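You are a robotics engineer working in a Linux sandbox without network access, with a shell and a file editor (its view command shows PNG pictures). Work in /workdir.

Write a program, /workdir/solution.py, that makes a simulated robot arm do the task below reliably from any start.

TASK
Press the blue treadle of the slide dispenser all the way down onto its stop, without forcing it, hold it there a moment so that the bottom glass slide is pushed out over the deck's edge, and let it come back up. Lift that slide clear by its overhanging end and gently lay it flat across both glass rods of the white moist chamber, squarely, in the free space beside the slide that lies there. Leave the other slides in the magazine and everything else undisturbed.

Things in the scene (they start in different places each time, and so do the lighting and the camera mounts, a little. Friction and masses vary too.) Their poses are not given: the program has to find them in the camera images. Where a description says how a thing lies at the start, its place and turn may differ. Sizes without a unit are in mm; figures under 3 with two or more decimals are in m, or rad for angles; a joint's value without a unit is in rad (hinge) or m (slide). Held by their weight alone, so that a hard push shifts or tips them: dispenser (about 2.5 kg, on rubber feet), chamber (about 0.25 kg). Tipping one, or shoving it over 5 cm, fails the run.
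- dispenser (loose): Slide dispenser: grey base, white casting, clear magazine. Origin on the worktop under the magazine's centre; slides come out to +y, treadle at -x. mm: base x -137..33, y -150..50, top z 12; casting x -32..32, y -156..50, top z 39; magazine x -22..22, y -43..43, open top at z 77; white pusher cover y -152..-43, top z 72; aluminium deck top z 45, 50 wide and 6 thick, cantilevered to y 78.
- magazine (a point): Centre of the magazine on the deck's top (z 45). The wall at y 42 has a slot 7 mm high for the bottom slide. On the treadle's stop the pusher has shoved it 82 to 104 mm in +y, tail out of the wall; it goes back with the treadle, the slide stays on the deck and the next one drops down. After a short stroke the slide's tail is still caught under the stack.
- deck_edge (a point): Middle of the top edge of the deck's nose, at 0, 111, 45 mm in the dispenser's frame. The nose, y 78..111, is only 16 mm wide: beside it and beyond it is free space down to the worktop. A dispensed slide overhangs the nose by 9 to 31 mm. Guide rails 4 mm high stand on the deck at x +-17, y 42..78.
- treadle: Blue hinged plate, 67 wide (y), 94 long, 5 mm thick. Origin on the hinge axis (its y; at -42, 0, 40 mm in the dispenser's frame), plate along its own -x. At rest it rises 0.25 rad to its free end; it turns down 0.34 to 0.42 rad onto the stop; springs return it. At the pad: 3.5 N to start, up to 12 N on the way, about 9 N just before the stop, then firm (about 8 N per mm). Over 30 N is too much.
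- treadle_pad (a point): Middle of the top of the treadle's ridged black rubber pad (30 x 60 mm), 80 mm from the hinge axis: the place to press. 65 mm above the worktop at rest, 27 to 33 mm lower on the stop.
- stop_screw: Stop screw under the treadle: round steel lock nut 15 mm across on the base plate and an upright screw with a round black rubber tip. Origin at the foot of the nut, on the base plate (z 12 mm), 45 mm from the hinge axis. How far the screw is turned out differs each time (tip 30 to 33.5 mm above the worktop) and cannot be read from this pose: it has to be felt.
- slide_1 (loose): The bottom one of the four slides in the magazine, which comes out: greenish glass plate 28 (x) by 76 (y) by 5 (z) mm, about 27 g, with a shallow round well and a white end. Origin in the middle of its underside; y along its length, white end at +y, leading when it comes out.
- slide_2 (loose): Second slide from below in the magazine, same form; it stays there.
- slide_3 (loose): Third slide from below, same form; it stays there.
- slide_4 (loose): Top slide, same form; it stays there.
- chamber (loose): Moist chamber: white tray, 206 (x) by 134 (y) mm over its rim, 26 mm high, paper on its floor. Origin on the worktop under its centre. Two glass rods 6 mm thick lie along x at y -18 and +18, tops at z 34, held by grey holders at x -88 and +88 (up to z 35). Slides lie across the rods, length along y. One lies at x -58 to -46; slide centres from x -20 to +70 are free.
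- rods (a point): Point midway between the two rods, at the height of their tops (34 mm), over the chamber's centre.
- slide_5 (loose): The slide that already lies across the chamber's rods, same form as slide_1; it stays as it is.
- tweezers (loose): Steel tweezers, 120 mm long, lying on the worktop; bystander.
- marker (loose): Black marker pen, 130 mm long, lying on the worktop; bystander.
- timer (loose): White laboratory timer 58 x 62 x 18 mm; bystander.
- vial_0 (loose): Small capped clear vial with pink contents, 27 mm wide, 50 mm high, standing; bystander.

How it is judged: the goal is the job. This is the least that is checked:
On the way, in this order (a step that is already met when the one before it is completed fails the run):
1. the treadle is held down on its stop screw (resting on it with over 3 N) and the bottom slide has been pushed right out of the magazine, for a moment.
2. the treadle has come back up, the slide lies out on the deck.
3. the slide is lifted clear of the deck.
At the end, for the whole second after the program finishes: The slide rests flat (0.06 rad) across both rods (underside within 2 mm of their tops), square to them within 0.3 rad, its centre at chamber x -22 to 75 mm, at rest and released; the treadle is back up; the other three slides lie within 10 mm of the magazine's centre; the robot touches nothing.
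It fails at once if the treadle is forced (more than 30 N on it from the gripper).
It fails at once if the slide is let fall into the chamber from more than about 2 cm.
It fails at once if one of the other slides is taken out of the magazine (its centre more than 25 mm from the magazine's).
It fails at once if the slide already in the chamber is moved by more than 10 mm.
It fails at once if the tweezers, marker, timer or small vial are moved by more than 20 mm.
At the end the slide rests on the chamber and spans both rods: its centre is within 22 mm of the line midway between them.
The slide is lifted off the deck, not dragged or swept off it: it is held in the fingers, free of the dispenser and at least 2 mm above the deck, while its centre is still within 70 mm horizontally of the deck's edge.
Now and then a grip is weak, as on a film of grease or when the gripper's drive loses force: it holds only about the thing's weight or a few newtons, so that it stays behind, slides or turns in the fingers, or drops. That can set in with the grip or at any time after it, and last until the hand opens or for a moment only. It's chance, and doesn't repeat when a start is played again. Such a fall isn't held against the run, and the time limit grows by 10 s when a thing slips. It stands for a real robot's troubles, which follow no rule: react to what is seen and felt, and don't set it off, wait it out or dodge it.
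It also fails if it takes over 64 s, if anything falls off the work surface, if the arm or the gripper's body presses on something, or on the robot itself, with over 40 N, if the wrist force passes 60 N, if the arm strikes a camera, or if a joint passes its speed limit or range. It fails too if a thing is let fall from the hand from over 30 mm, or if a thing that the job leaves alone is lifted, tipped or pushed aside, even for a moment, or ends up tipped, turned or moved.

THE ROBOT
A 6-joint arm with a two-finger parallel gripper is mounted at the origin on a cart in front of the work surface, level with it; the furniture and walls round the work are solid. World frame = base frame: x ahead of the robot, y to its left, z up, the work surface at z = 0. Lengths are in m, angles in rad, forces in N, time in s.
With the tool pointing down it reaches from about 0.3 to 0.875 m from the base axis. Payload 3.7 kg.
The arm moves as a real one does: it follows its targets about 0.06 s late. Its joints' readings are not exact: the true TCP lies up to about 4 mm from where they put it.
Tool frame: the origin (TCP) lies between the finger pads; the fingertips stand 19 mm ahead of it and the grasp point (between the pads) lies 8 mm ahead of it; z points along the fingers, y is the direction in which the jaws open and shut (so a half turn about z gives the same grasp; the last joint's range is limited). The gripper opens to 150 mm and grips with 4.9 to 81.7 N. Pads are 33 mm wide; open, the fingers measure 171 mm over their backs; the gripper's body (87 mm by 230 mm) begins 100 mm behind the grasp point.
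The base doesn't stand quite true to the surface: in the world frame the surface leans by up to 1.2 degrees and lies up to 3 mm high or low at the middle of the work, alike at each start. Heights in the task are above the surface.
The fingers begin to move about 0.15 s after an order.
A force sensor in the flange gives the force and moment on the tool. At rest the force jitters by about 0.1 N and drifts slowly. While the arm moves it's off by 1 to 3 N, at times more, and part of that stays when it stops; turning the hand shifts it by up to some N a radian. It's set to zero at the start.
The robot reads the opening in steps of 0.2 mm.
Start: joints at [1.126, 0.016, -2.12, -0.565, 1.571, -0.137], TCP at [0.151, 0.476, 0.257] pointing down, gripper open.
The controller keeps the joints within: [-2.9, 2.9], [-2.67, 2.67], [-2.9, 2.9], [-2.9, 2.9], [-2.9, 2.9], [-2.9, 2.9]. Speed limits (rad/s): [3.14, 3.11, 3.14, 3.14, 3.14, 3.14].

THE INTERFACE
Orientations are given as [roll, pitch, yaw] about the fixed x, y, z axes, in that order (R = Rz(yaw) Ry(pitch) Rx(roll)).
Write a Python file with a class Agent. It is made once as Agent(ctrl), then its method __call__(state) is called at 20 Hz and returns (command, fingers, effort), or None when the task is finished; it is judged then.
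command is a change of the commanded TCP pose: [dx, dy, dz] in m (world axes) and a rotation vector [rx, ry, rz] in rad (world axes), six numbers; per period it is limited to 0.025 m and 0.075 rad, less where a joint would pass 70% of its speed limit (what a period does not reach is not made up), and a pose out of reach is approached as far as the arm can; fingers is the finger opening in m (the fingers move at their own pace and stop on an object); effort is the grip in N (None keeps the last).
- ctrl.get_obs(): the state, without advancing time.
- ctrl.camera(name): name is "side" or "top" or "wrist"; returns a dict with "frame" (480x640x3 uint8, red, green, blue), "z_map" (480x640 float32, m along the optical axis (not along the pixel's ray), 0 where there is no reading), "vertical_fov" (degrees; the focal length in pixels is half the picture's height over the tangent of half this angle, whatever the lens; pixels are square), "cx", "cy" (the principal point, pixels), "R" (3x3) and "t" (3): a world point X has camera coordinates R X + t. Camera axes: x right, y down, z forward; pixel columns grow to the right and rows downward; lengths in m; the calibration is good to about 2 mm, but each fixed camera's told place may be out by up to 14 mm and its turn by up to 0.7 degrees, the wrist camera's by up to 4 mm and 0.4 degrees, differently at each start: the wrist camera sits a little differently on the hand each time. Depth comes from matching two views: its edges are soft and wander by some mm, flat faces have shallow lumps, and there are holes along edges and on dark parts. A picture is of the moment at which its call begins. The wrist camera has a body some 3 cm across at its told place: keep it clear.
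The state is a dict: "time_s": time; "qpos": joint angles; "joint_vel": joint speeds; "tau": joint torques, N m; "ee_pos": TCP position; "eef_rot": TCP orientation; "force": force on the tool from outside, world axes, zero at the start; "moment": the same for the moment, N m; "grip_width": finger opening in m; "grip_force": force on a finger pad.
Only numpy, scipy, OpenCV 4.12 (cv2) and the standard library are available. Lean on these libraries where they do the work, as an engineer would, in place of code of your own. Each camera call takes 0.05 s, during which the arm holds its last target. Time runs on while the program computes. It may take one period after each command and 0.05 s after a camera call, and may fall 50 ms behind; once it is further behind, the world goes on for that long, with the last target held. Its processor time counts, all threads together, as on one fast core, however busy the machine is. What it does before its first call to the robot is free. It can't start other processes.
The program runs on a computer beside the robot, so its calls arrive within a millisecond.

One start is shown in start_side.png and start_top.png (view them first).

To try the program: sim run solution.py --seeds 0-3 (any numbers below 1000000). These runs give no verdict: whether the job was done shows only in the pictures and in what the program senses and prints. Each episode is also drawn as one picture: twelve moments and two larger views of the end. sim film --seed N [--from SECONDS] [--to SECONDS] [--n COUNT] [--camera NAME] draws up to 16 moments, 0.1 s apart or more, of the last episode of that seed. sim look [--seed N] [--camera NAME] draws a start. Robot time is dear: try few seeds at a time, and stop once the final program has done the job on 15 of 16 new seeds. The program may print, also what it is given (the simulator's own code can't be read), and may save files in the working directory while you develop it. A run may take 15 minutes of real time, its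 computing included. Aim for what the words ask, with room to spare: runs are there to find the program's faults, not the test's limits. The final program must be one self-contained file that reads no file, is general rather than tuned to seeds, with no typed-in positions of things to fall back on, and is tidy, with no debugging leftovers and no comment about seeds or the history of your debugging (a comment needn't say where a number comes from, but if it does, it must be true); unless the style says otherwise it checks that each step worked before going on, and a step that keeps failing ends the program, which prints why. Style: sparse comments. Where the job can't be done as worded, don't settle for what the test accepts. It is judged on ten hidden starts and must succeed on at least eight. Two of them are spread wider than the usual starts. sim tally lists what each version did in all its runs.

View /workdir/start_side.png

View /workdir/start_top.png

```bash
cd /workdir; ls -la; sim --help; nproc; python3 -c "import numpy,scipy,cv2;print(numpy.__version__,scipy.__version__,cv2.__version__)"; python3 -c "import matplotlib"
```

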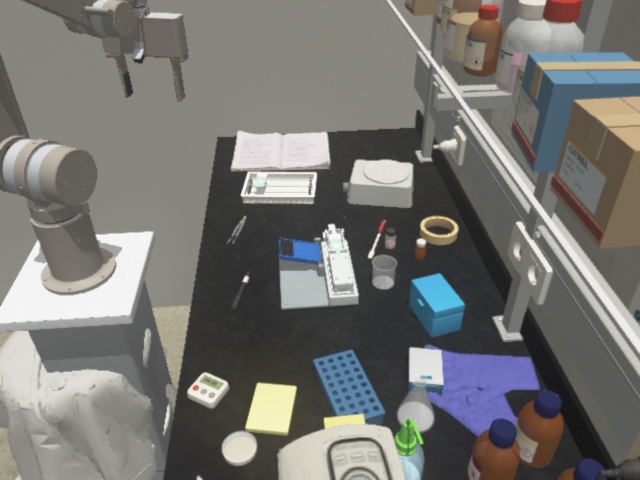

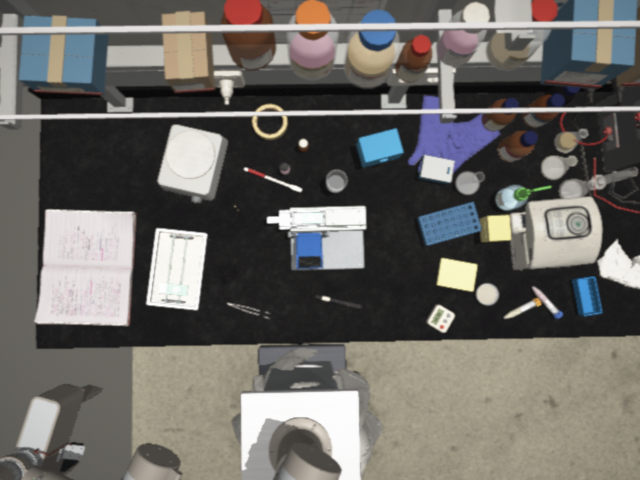

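```text
total 764
drwxr-xr-x  3 agent agent   4096 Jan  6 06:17 .
drwxr-xr-x 23 root  root    4096 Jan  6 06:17 ..
drwxr-xr-x  2 agent agent   4096 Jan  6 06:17 pics
-rw-r--r--  1 agent agent 400122 Jan  1  1970 start_side.png
-rw-r--r--  1 agent agent 365030 Jan  1  1970 start_top.png
usage: sim [-h] {run,look,film,tally} ...

positional arguments:
  {run,look,film,tally}

options:
  -h, --help            show this help message and exit
4
2.3.5 1.16.1 4.12.0
Traceback (most recent call last):
  File "<string>", line 1, in <module>
    import matplotlib
ModuleNotFoundError: No module named 'matplotlib'
```

```bash
cd /workdir; for c in run look film tally; do sim $c --help; done; ls pics; for s in 1 2 3 4 5 6; do sim look --seed $s --camera top; done
```

```text
usage: sim run [-h] [--seeds SEEDS] [--film] program

positional arguments:
  program

options:
  -h, --help     show this help message and exit
  --seeds SEEDS
  --film
usage: sim look [-h] [--seed SEED] [--camera CAMERA]

options:
  -h, --help       show this help message and exit
  --seed SEED
  --camera CAMERA
usage: sim film [-h] [--seed SEED] [--from START] [--to STOP] [--n N]
                [--camera CAMERA]

options:
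  -h, --help       show this help message and exit
  --seed SEED
  --from START
  --to STOP
  --n N
  --camera CAMERA
usage: sim tally [-h] [program]

positional arguments:
  program

options:
  -h, --help  show this help message and exit
picture: /workdir/pics/look_1.png
picture: /workdir/pics/look_2.png
picture: /workdir/pics/look_3.png
picture: /workdir/pics/look_4.png
picture: /workdir/pics/look_5.png
picture: /workdir/pics/look_6.png
```

```bash
cd /workdir; for s in 7 8 9 10 11 12; do sim look --seed $s --camera top; done; python3 -c "
import cv2,numpy as np
im=[cv2.imread(f'pics/look_{s}.png') for s in range(1,13)]
print(im[0].shape)
cv2.imwrite('pics/m1.png',np.vstack([np.hstack(im[i:i+3]) for i in (0,3)]))
cv2.imwrite('pics/m2.png',np.vstack([np.hstack(im[i:i+3]) for i in (6,9)]))
"
```

View /workdir/pics/m1.png

View /workdir/pics/m2.png

```text
picture: /workdir/pics/look_7.png
picture: /workdir/pics/look_8.png
picture: /workdir/pics/look_9.png
picture: /workdir/pics/look_10.png
picture: /workdir/pics/look_11.png
picture: /workdir/pics/look_12.png
(480, 640, 3)
```

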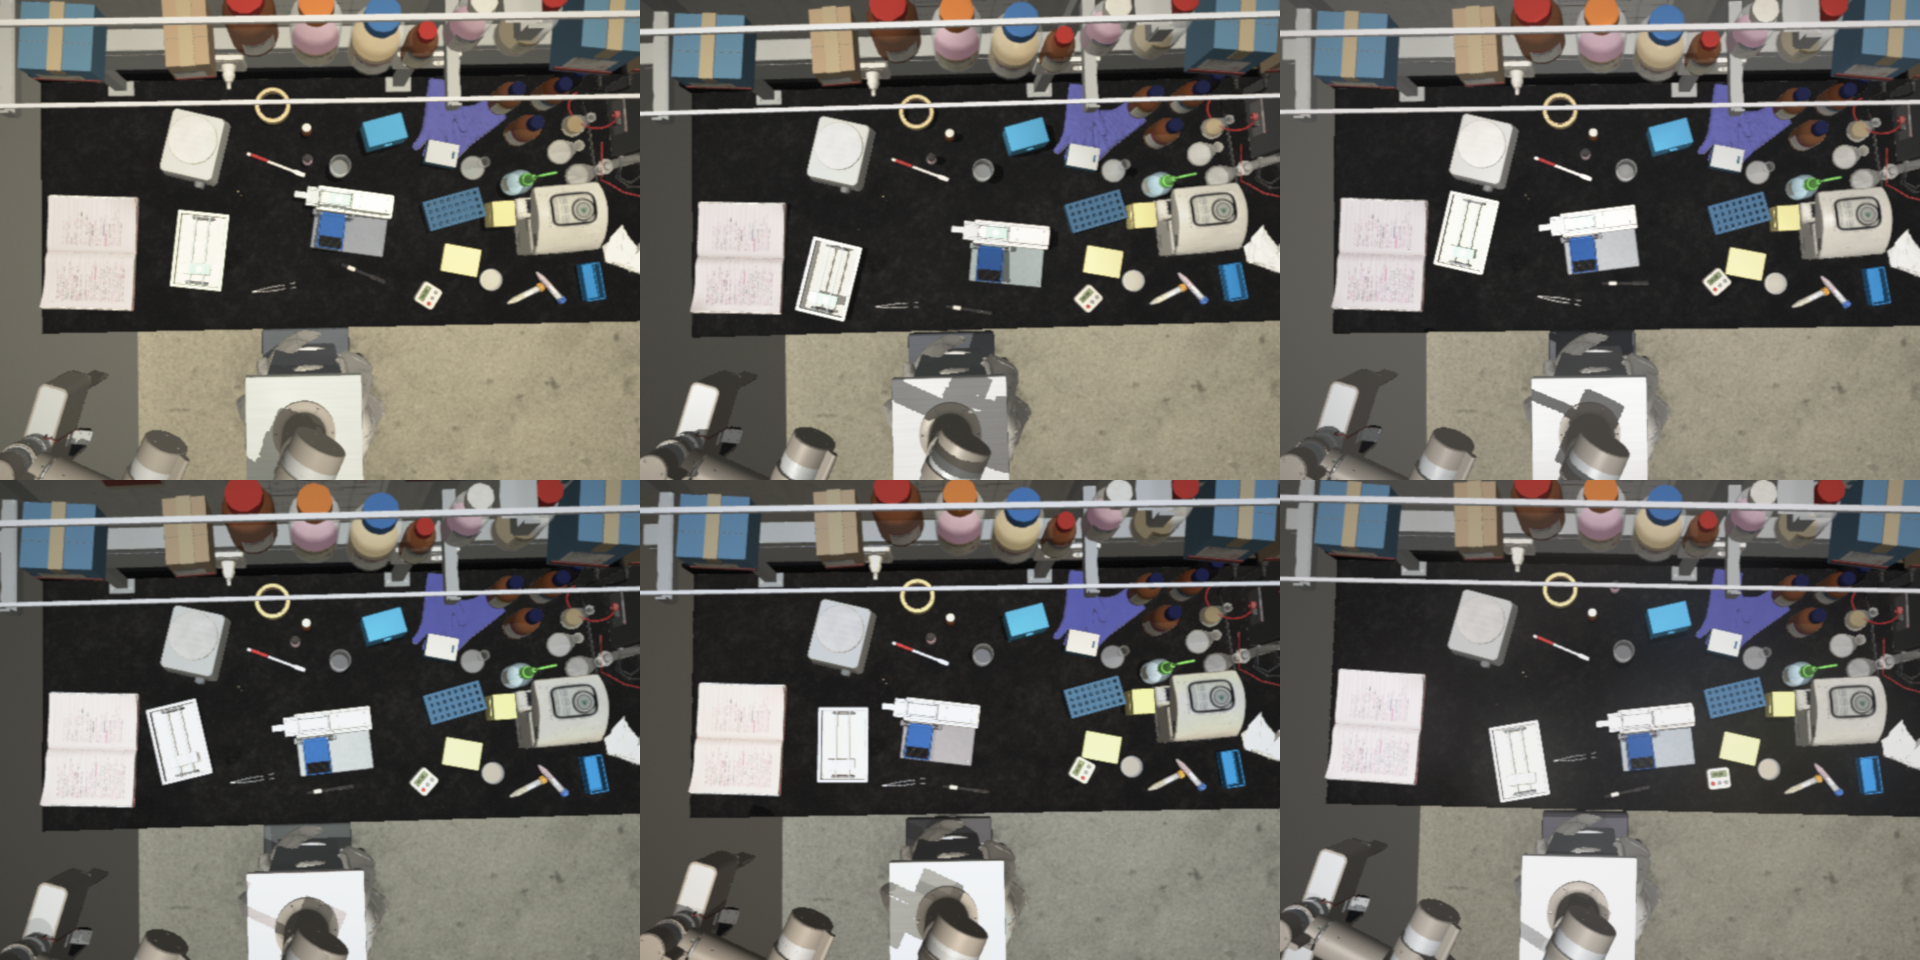

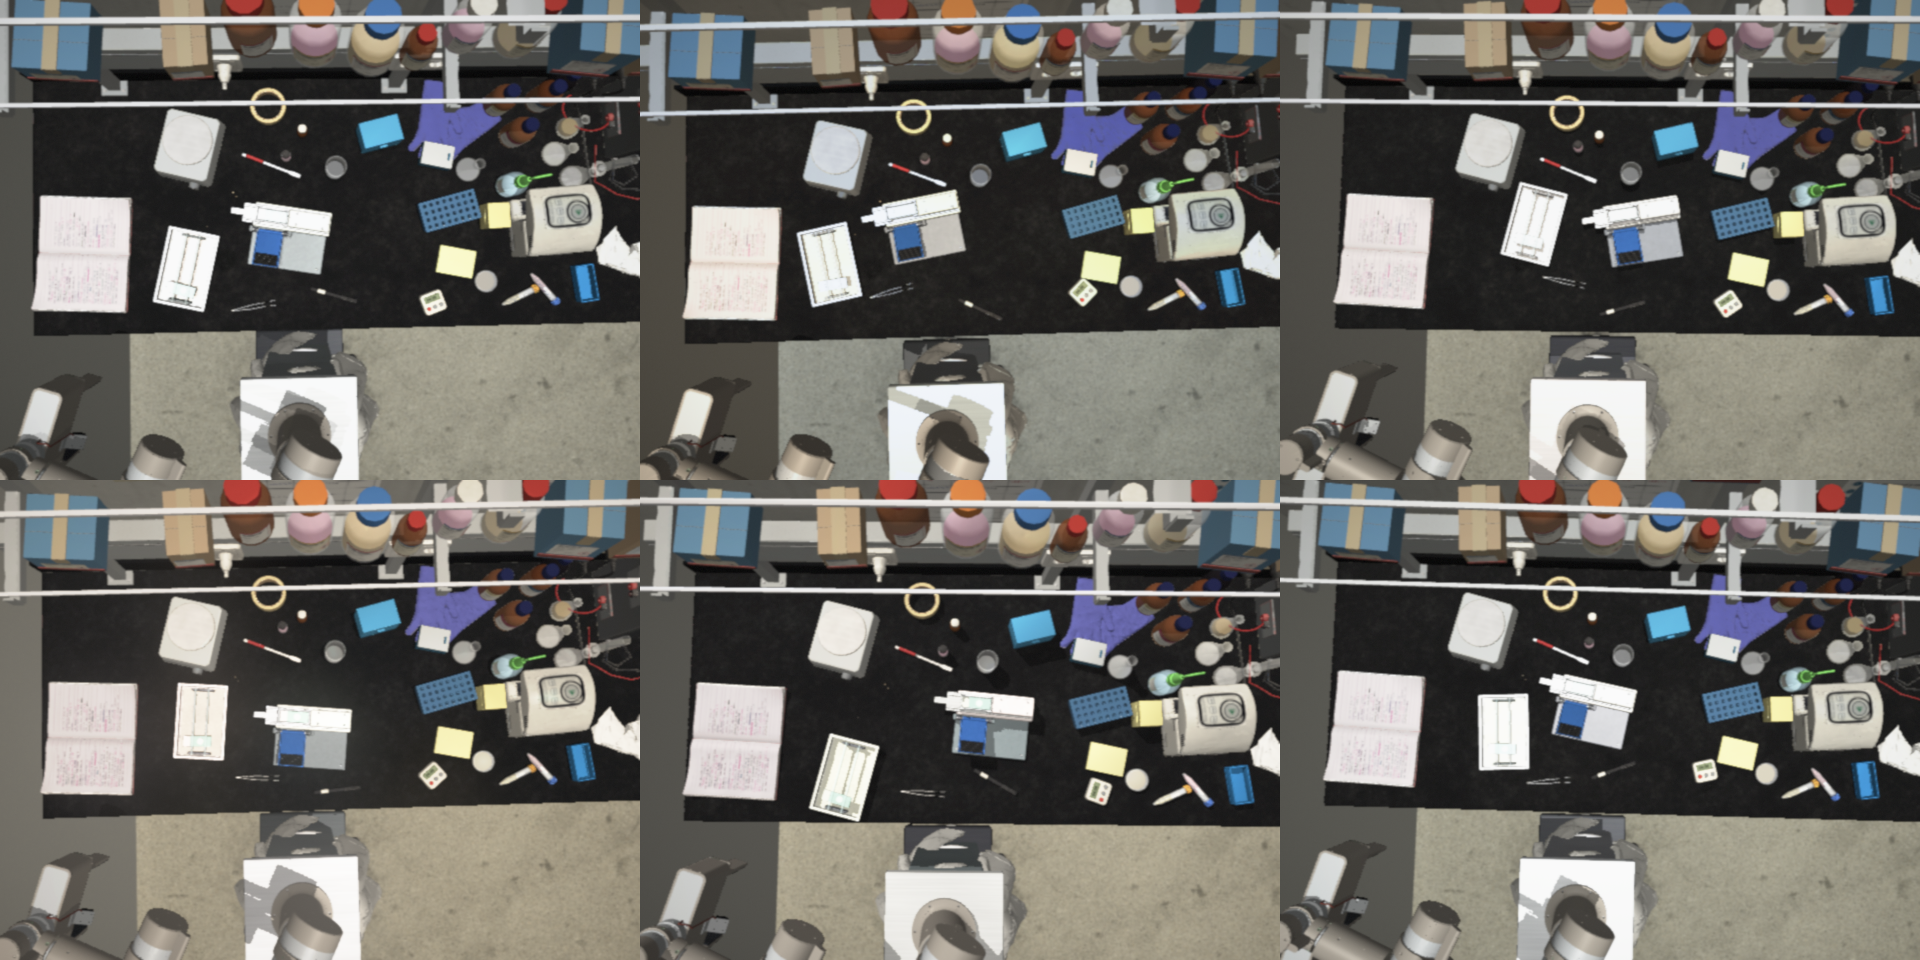

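```bash
mkdir -p /workdir/dev /workdir/data; cd /workdir; cat > dev/probe0.py <<'E'
import numpy as np, pickle, time
class Agent:
    def __init__(s,ctrl): s.c=ctrl
    def __call__(s,st):
        print(st)
        d={n:s.c.camera(n) for n in('top','side','wrist')}
        d['st']=st
        for n in('top','side','wrist'):
            c=d[n]; print(n,c['vertical_fov'],c['cx'],c['cy'],np.round(c['R'],3),-np.array(c['R']).T@c['t'])
        pickle.dump(d,open('/workdir/data/p0_%d.pkl'%(int(d['top']['frame'].sum())%100000),'wb'))
        return None
E
sim run dev/probe0.py --seeds 1; ls data pics
```

```text
seed 1: ran (1.45 s)
  peaks (forces smoothed over 0.04 s; joint_speed as a share of its limit): {'wrist_N': 0.03, 'joint_speed': 0.0}
  printed:
    {'time_s': 0.0, 'qpos': array([ 1.12619933,  0.01621007, -2.12046832, -0.56428722,  1.57080059,
           -0.13679289]), 'joint_vel': array([-0.00071237, -0.00199678, -0.00204385, -0.00026778,  0.00367953,
            0.00290462]), 'tau': array([ 1.52729425e-01, -2.09416570e+01,  1.68273301e+01, -4.77830964e+00,
            2.11821607e-02,  1.07627170e-02]), 'ee_pos': array([0.15123041, 0.47603421, 0.25685866]), 'eef_rot': array([-3.14137095e+00,  1.57936451e-03,  1.26299239e+00]), 'force': array([0., 0., 0.]), 'moment': array([0.01174924, 0.00783237, 0.00442724]), 'grip_force': 0.0, 'grip_width': 0.149947}
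    top 51.39187600576066 314.1024692391986 232.51241817444327 [[-0.019 -1.     0.014]
     [-0.999  0.019 -0.032]
     [ 0.031 -0.015 -0.999]] [ 4.89854152e-01 -7.48374622e-04  1.37169122e+00]
    side 46.61602961021253 316.77239103402445 243.26844420811264 [[ 0.998 -0.058 -0.005]
     [-0.041 -0.628 -0.777]
     [ 0.042  0.776 -0.629]] [ 0.49784082 -1.07468194  0.87651346]
    wrist 67.35418557493784 321.6857045777559 234.0019344910901 [[ 0.953 -0.303  0.001]
     [-0.296 -0.929  0.225]
     [-0.067 -0.215 -0.974]] [0.19175501 0.53942467 0.44451501]
1 run
data:
p0_99551.pkl

pics:
look_1.png
look_10.png
look_11.png
look_12.png
look_2.png
look_3.png
look_4.png
look_5.png
look_6.png
look_7.png
look_8.png
look_9.png
m1.png
m2.png
```

```bash
cd /workdir; cat > dev/u.py <<'E'
import numpy as np, cv2, pickle
from scipy.spatial.transform import Rotation as Ro
def cloud(c):
    z=c['z_map'];f=240/np.tan(np.radians(c['vertical_fov'])/2)
    v,u=np.mgrid[:480,:640]
    P=np.stack([(u-c['cx'])/f*z,(v-c['cy'])/f*z,z],-1)
    return (P-c['t'])@np.array(c['R'])
def hv(c,lo=-.01,hi=.09):
    P=cloud(c);h=cv2.applyColorMap(np.clip((P[...,2]-lo)/(hi-lo)*255,0,255).astype(np.uint8),cv2.COLORMAP_TURBO);h[c['z_map']==0]=0
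    return h
def pair(c,**k): return np.hstack([c['frame'][...,::-1],hv(c,**k)])
E
python3 -c "
import sys;sys.path.insert(0,'dev')
from u import *
d=pickle.load(open('data/p0_99551.pkl','rb'))
cv2.imwrite('pics/a.png',np.vstack([pair(d[n]) for n in ('top','side','wrist')]))
st=d['st'];R=Ro.from_euler('xyz',st['eef_rot']).as_matrix();c=d['wrist']
print(R.T@(-c['R'].T@c['t']-st['ee_pos']));print(c['R']@R)
"
```

View /workdir/pics/a.png

```text
[ 0.07239231  0.01937318 -0.18777523]
[[-1.32904206e-04  9.99999339e-01 -1.14185103e-03]
 [-9.74757084e-01 -3.84488056e-04 -2.23267729e-01]
 [-2.23268021e-01  1.08335416e-03  9.74756491e-01]]
```

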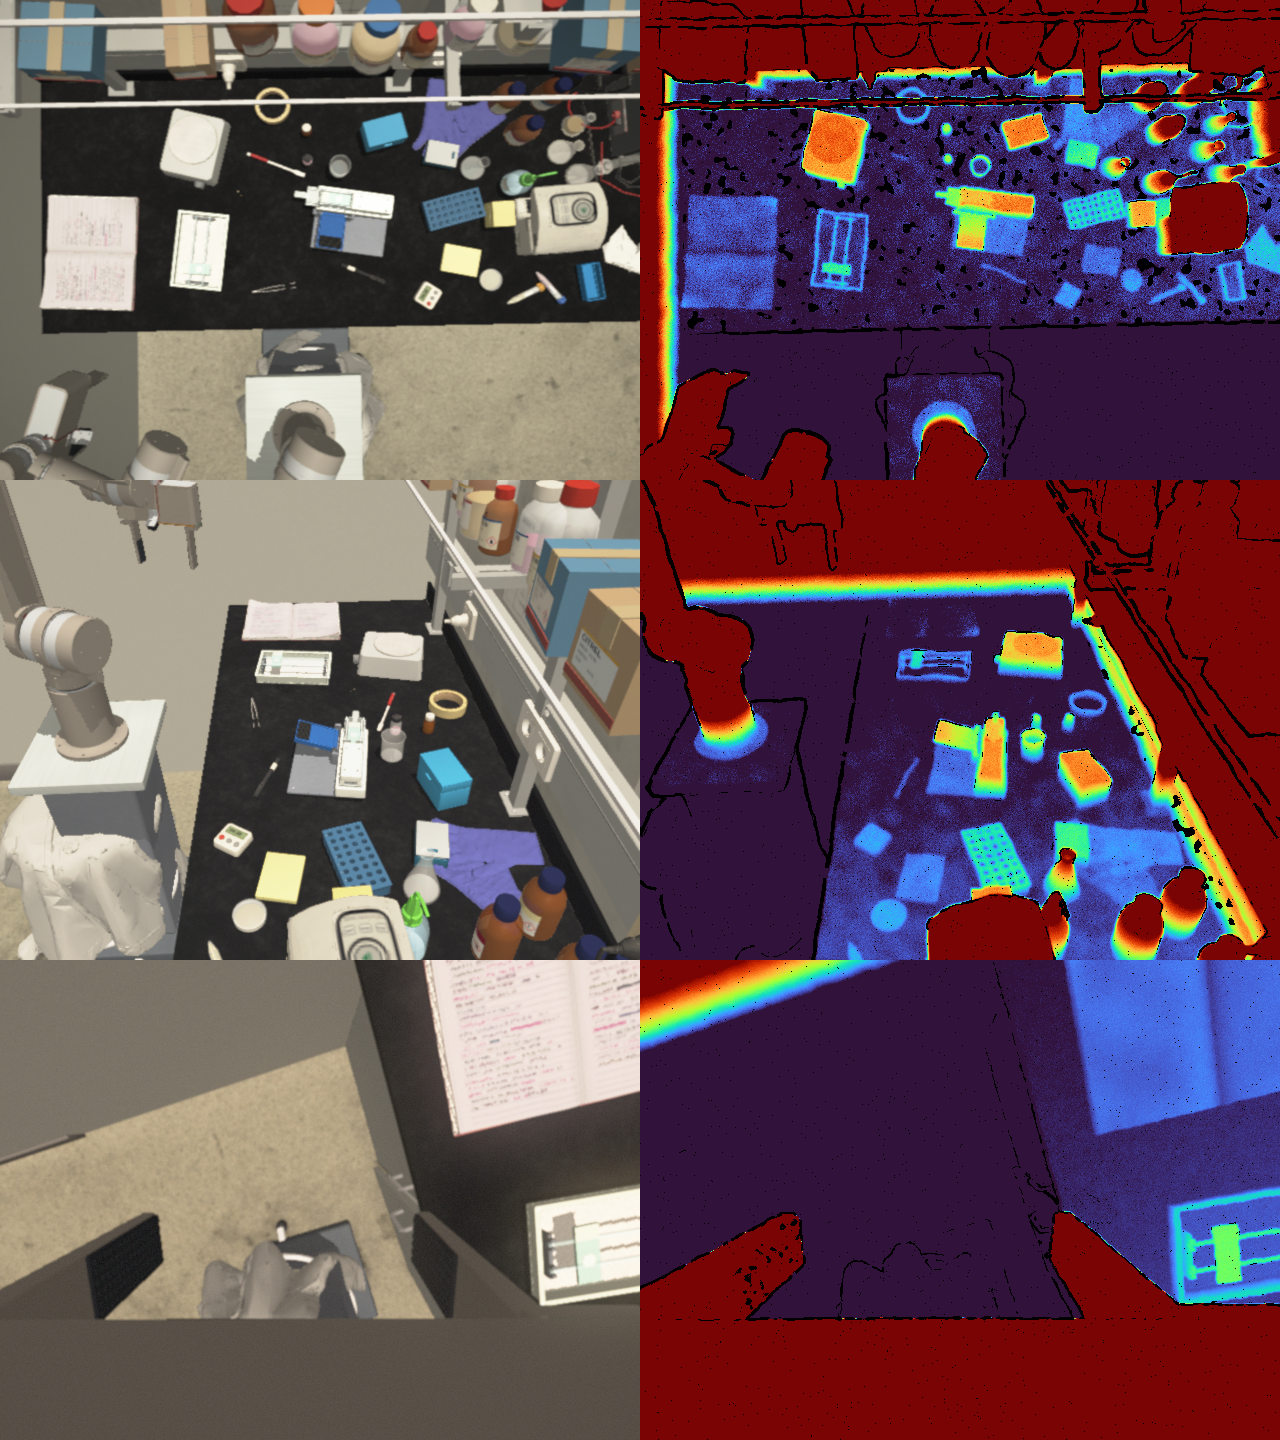

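```bash
cd /workdir; cat > dev/t1.py <<'E'
import sys;sys.path.insert(0,'dev')
from u import *
d=pickle.load(open('data/p0_99551.pkl','rb'))
im=np.zeros((900,1200,3),np.uint8)
for n in('top','side'):
    P=cloud(d[n]);ok=(d[n]['z_map']>0)&(np.abs(P[...,1]-.1)<.35)
    p=P[ok];c=d[n]['frame'][ok][:,::-1]
    u=(p[:,0]*1000).astype(int);v=(850-p[:,2]*1000).astype(int);k=(u>=0)&(u<1200)&(v>=0)&(v<900)
    im[v[k],u[k]]=np.maximum(c[k],60)
for x in range(0,1200,100): cv2.line(im,(x,0),(x,899),(0,90,0));cv2.putText(im,str(x),(x,890),0,.5,(0,255,0))
for z in range(0,900,100): cv2.line(im,(0,850-z),(1199,850-z),(0,90,0));cv2.putText(im,str(z),(0,850-z),0,.5,(0,255,0))
cv2.imwrite('pics/a.png',im)
c=d['top'];P=cloud(c)
for nm,(u,v) in dict(pad=(329,242),mag=(334,198),ch=(199,250)).items(): print(nm,P[v,u])
cv2.imwrite('pics/b.png',cv2.resize(np.vstack([c['frame'][170:300,160:410,::-1],hv(c)[170:300,160:410]]),None,fx=4,fy=4,interpolation=cv2.INTER_CUBIC))
E
python3 dev/t1.py
```

View /workdir/pics/a.png

View /workdir/pics/b.png

```text
pad [ 0.50541686 -0.0588392   0.05737776]
mag [ 0.62127944 -0.07428736  0.05924441]
ch [ 0.49091881  0.2959968  -0.00293664]
```

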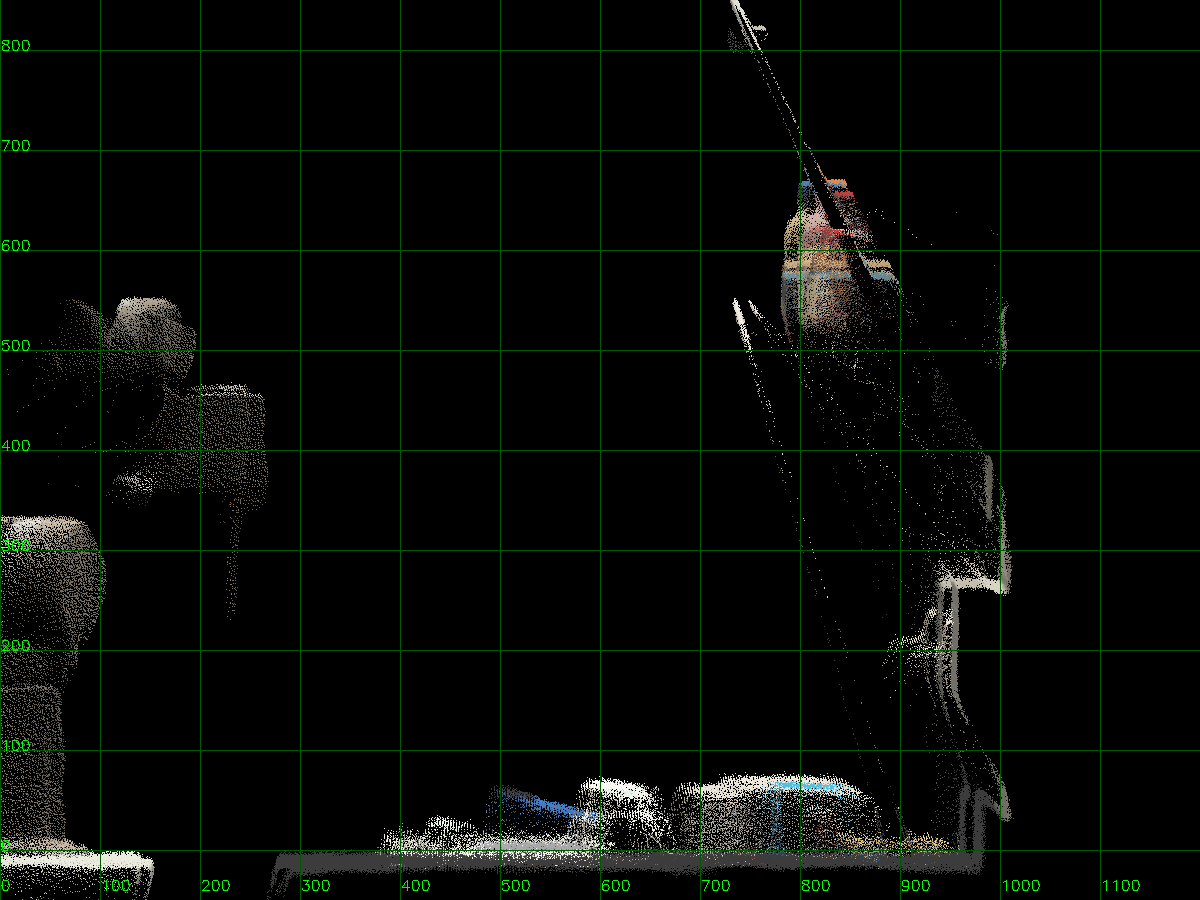

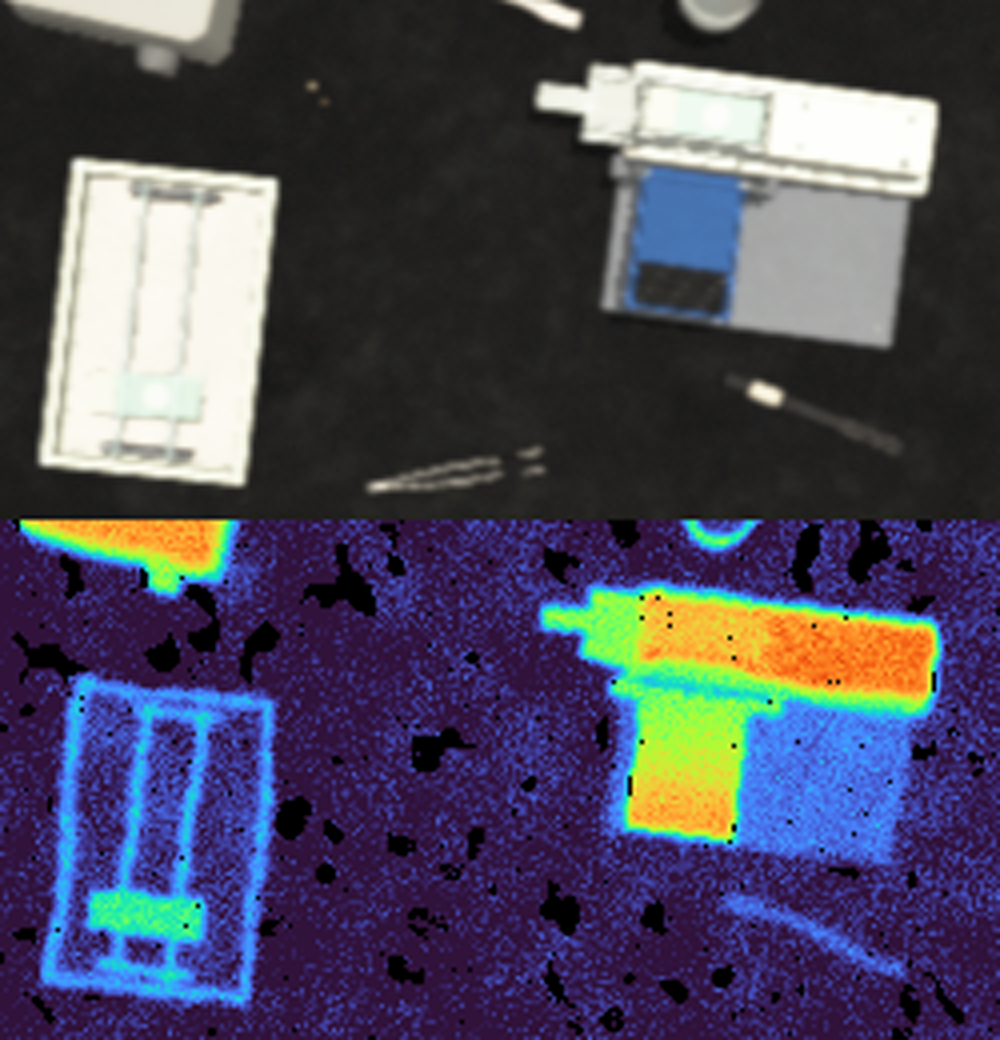

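```bash
cd /workdir; cat > dev/core.py <<'E'
import cv2
import numpy as np
from scipy.spatial.transform import Rotation

cv2.setNumThreads(1)
DT = 0.05
MM = 0.001
TIP = 19 * MM

def rot_z(a):
    return Rotation.from_euler("z", a).as_matrix()

class Pose:
    def __init__(self, R, p):
        self.R, self.p = np.asarray(R, float), np.asarray(p, float)
    def out(self, q):
        return np.asarray(q) @ self.R.T + self.p
    def into(self, q):
        return (np.asarray(q) - self.p) @ self.R
    def moved(self, x=0.0, y=0.0, z=0.0, yaw=0.0):
        return Pose(self.R @ rot_z(yaw), self.out([x, y, z]))

def dispenser_height(x, y):
    h = np.zeros_like(x)
    for x0,x1,y0,y1,z in [(-137,33,-150,50,12),(-32,32,-156,50,39),(-25,25,42,78,45),(-8,8,78,111,45),(-22,22,-43,43,68),(-24,24,-152,-43,72)]:
        h[(x>x0)&(x<x1)&(y>y0)&(y<y1)] = z
    k=(x>-133)&(x<-42)&(abs(y)<33.5)
    h[k]=42.5+(-42-x[k])*np.tan(.25)
    return h
def chamber_height(x, y):
    h = np.zeros_like(x)
    h[(abs(x)<103)&(abs(y)<67)]=26
    h[(abs(x)<98)&(abs(y)<62)]=3
    h[(abs(x)<92)&(abs(abs(y)-18)<3)]=34
    h[(abs(x+52)<14)&(abs(y)<38)]=39
    return h

class View:
    def __init__(self, c):
        self.rgb, z = c["frame"], c["z_map"]
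        self.f = 240 / np.tan(np.radians(c["vertical_fov"]) / 2)
        v, u = np.mgrid[:480, :640].astype(np.float32)
        P = np.stack([(u - c["cx"]) / self.f * z, (v - c["cy"]) / self.f * z, z], -1)
        self.P = (P - c["t"]) @ np.array(c["R"])
        self.ok = z > 0
    def worktop(self):
        P = self.P[::4, ::4]
        k = self.ok[::4, ::4] & (abs(P[..., 2]) < .035) & (P[..., 0] > .3) & (P[..., 0] < .85)&(self.rgb[::4,::4].max(2)<90)
        p = P[k]; A = np.c_[p[:, :2], np.ones(len(p))]; w = np.ones(len(p), bool)
        for tol in (.012, .006, .004, .003):
            c = np.linalg.lstsq(A[w], p[w, 2], rcond=None)[0]
            w = abs(A @ c - p[:, 2]) < tol
        n = np.array([-c[0], -c[1], 1.0]); n /= np.linalg.norm(n)
        return Pose(Rotation.align_vectors([n], [[0, 0, 1]])[0].as_matrix(), [0, 0, c[2]])

def coarse(view):
    T = view.worktop(); p = T.into(view.P[view.ok]); res = 5 * MM; lo = np.array([.15, -.6]); n = (160, 280)
    ij = np.floor((p[:, :2] - lo) / res).astype(int)
    k = (ij >= 0).all(1) & (ij < n).all(1) & (p[:, 2] < .2) & (p[:, 2] > -.015)
    idx = ij[k, 0] * n[1] + ij[k, 1]
    H = (np.bincount(idx, p[k, 2], n[0]*n[1]) / np.maximum(np.bincount(idx, None, n[0]*n[1]), 1)).reshape(n).astype(np.float32) / MM
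    H = cv2.GaussianBlur(H, (0, 0), .8)
    out = []
    for fn, r in ((dispenser_height, 42), (chamber_height, 27)):
        g = np.arange(-r*3-1, r*3+2) * 5 / 3; X, Y = np.meshgrid(g, g, indexing="ij")
        m = fn(X, Y).astype(np.float32); m = cv2.resize(m, (2*r+1,)*2, interpolation=cv2.INTER_AREA)
        mask = cv2.dilate((m > 0).astype(np.float32), np.ones((5, 5))); m = cv2.GaussianBlur(m, (0, 0), 1.0)
        best = []
        for a in np.arange(-180, 180, 4):
            M = cv2.getRotationMatrix2D((r, r), float(a), 1)
            s = cv2.matchTemplate(H, cv2.warpAffine(m, M, m.shape), cv2.TM_SQDIFF, mask=cv2.warpAffine(mask, M, m.shape, flags=cv2.INTER_NEAREST))
            v, _, (j, i), _ = cv2.minMaxLoc(s)
            best.append((np.sqrt(v / mask.sum()), a, i, j))
        best.sort(); print(best[:3], [b for b in best if abs(b[1]-best[0][1])>30][:1])
        v, a, i, j = best[0]
        x, y = lo + (np.array([i, j]) + r + .5) * res
        out.append(Pose(rot_z(np.radians(a)), [x, y, 0]))
    return out

DOWN = np.diag([1.0, -1, -1])
def hand(frame, x, y, z):
    return Pose(frame.R @ rot_z(-np.pi/2) @ DOWN, frame.out([x, y, z + TIP]))

class Base:
    def __init__(self, ctrl):
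        self.ctrl = ctrl; self.fingers = .15; self.effort = 20; self.job = self.run(); self.cmd = None
    def __call__(self, s):
        self.s = s
        self.tcp = Pose(Rotation.from_euler("xyz", s["eef_rot"]).as_matrix(), s["ee_pos"])
        if self.cmd is None: self.cmd = self.tcp
        t = next(self.job, None)
        if t is None: return None
        d = np.r_[t.p - self.cmd.p, Rotation.from_matrix(t.R @ self.cmd.R.T).as_rotvec()]
        self.cmd = t
        return d, self.fingers, self.effort
    def wait(self, t):
        for _ in range(round(t / DT)): yield self.cmd
    def move(self, goal, v=.25, w=.9):
        a = self.cmd; r = Rotation.from_matrix(goal.R @ a.R.T).as_rotvec(); d = goal.p - a.p
        n = int(np.ceil(max(1.5*np.linalg.norm(d) / v, 1.5*np.linalg.norm(r) / w, .3) / DT))
        for i in range(1, n + 1):
            u = i / n; u = u*u*(3-2*u)
            yield Pose(Rotation.from_rotvec(r * u).as_matrix() @ a.R, a.p + d * u)
E
cat > dev/t2.py <<'E'
import sys,time;sys.path.insert(0,'dev')
from u import *
from core import *
d=pickle.load(open('data/p0_99551.pkl','rb'))
t=time.time();D,C=coarse(View(d['top']));print(time.time()-t,D.p,C.p)
E
python3 dev/t2.py
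cat dev/core.py > dev/probe1.py; cat >> dev/probe1.py <<'E'
import pickle
class Agent(Base):
    def snap(self,n,cam='wrist'):
        self.log[n]=(self.ctrl.camera(cam),self.s)
        print(n,self.s['time_s'],np.round((self.tcp.p-self.cmd.p)*1000,2),np.round(self.s['qpos'],2),np.round(self.s['force'],2),self.s['grip_width'])
        pickle.dump(self.log,open(self.fn,'wb')) if n=='end' else 0
    def run(self):
        self.log={};self.snap('top','top');self.fn='/workdir/data/p1_%d.pkl'%(int(self.log['top'][0]['frame'].sum())%100000);print(self.fn)
        D,C=coarse(View(self.log['top'][0]));self.log['DC']=(D.R,D.p,C.R,C.p)
        self.fingers=.06
        g=hand(C,20*MM,20*MM,.12)
        mid=Pose(rot_z(0.0)@DOWN,(self.cmd.p+g.p)/2+[0.03,0,.03])
        yield from self.move(mid);yield from self.move(g);yield from self.wait(.4);self.snap('ch')
        yield from self.move(hand(C,20*MM,20*MM,.06));yield from self.wait(.4);self.snap('ch2')
        yield from self.move(g)
        yield from self.move(hand(D,-.05,.06,.14));yield from self.wait(.4);self.snap('d')
        self.fingers=0
        yield from self.move(hand(D,-.12,0,.10));yield from self.wait(.8);self.snap('d2')
        self.snap('d2side','side')
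        self.fingers=.05
        yield from self.move(hand(D,0,.115,.10));yield from self.wait(.4);self.snap('nose')
        self.snap('end')
E
sim run dev/probe1.py --seeds 1-2
```

```text
[(np.float32(5.6661386), np.int64(-8), 52, 62), (np.float32(7.3634024), np.int64(-12), 52, 61), (np.float32(9.125976), np.int64(-4), 51, 62)] [(np.float32(21.914743), np.int64(172), 49, 43)]
[(np.float32(4.7747397), np.int64(-8), 41, 151), (np.float32(5.078892), np.int64(-4), 41, 151), (np.float32(5.548018), np.int64(-12), 41, 151)] [(np.float32(6.2845874), np.int64(172), 21, 154)]
1.2183165550231934 [ 0.6225 -0.0775  0.    ] [0.4925 0.2925 0.    ]
seed 1: ran (13.82 s, 0.22 s of it while the program computed)
  peaks (forces smoothed over 0.04 s; joint_speed as a share of its limit): {'wrist_N': 2.23, 'joint_speed': 0.24}
  printed:
    top 0.0 [0. 0. 0.] [ 1.13  0.02 -2.12 -0.56  1.57 -0.14] [0. 0. 0.] 0.149947
    /workdir/data/p1_99551.pkl
    [(np.float32(5.6661386), np.int64(-8), 52, 62), (np.float32(7.3634024), np.int64(-12), 52, 61), (np.float32(9.125976), np.int64(-4), 51, 62)] [(np.float32(21.914743), np.int64(172), 49, 43)]
    [(np.float32(4.7747397), np.int64(-8), 41, 151), (np.float32(5.078892), np.int64(-4), 41, 151), (np.float32(5.548018), np.int64(-12), 41, 151)] [(np.float32(6.2845874), np.int64(172), 21, 154)]
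    ch 5.7167 [0.19 0.35 0.48] [ 0.43  0.44 -2.01 -0.88  1.57  2.14] [-8.49  9.77  0.33] 0.059891999999999994
    ch2 6.5667 [0.77 0.61 1.74] [ 0.43  0.57 -2.06 -1.06  1.57  2.14] [-7.96  9.48 -0.41] 0.059891999999999994
    d 9.4167 [0.19 0.25 0.61] [-0.14  0.37 -2.05 -0.85  1.57  1.58] [-7.96  9.75  0.02] 0.059891999999999994
    d2 10.9167 [0.64 0.32 0.93] [-0.25  0.34 -2.32 -1.09  1.57  1.46] [-7.86  9.55 -0.26] 0.000434
    d2side 10.9167 [0.64 0.32 0.93] [-0.25  0.34 -2.32 -1.09  1.57  1.46] [-7.86  9.55 -0.26] 0.000434
    nose 12.4167 [0.18 0.69 0.48] [-0.05  0.55 -1.91 -0.88  1.57  1.66] [-8.16  8.97  0.51] 0.049909999999999996
    end 12.4167 [0.18 0.69 0.48] [-0.05  0.55 -1.91 -0.88  1.57  1.66] [-8.16  8.97  0.51] 0.049909999999999996
seed 2: ran (14.47 s, 0.17 s of it while the program computed)
  peaks (forces smoothed over 0.04 s; joint_speed as a share of its limit): {'wrist_N': 2.22, 'joint_speed': 0.25}
  printed:
    top 0.0 [0. 0. 0.] [ 1.13  0.02 -2.12 -0.56  1.57 -0.14] [0. 0. 0.] 0.149947
    /workdir/data/p1_59159.pkl
    [(np.float32(5.805118), np.int64(-8), 39, 51), (np.float32(6.8726106), np.int64(-4), 39, 52), (np.float32(9.63962), np.int64(-12), 40, 51)] [(np.float32(21.935854), np.int64(172), 37, 35)]
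    [(np.float32(4.831738), np.int64(-16), 31, 158), (np.float32(4.9606376), np.int64(-12), 31, 159), (np.float32(5.6839848), np.int64(-20), 31, 158)] [(np.float32(6.5805264), np.int64(168), 11, 163)]
    ch 5.875 [0.23 0.4  0.54] [ 0.51  0.4  -2.08 -0.91  1.57  2.36] [-4.62  2.09  0.41] 0.059891999999999994
    ch2 6.725 [0.73 0.7  1.72] [ 0.51  0.54 -2.13 -1.1   1.57  2.36] [-4.46  1.92 -0.37] 0.059891999999999994
    d 10.075 [0.11 0.32 0.61] [-0.26  0.25 -2.23 -0.92  1.57  1.45] [-4.16  1.84 -0.13] 0.059891999999999994
    d2 11.575 [0.52 0.41 0.74] [-0.41  0.26 -2.47 -1.16  1.57  1.3 ] [-3.92  0.94  0.01] 0.000434
    d2side 11.575 [0.52 0.41 0.74] [-0.41  0.26 -2.47 -1.16  1.57  1.3 ] [-3.92  0.94  0.01] 0.000434
    nose 13.075 [0.2  0.61 0.45] [-0.15  0.44 -2.12 -0.99  1.57  1.56] [-3.98  1.12  0.32] 0.049909999999999996
    end 13.075 [0.2  0.61 0.45] [-0.15  0.44 -2.12 -0.99  1.57  1.56] [-3.98  1.12  0.32] 0.049909999999999996
seed 1 drawn, picture: /workdir/pics/film_3_1.png
seed 2 drawn, picture: /workdir/pics/film_3_2.png
2 run
```

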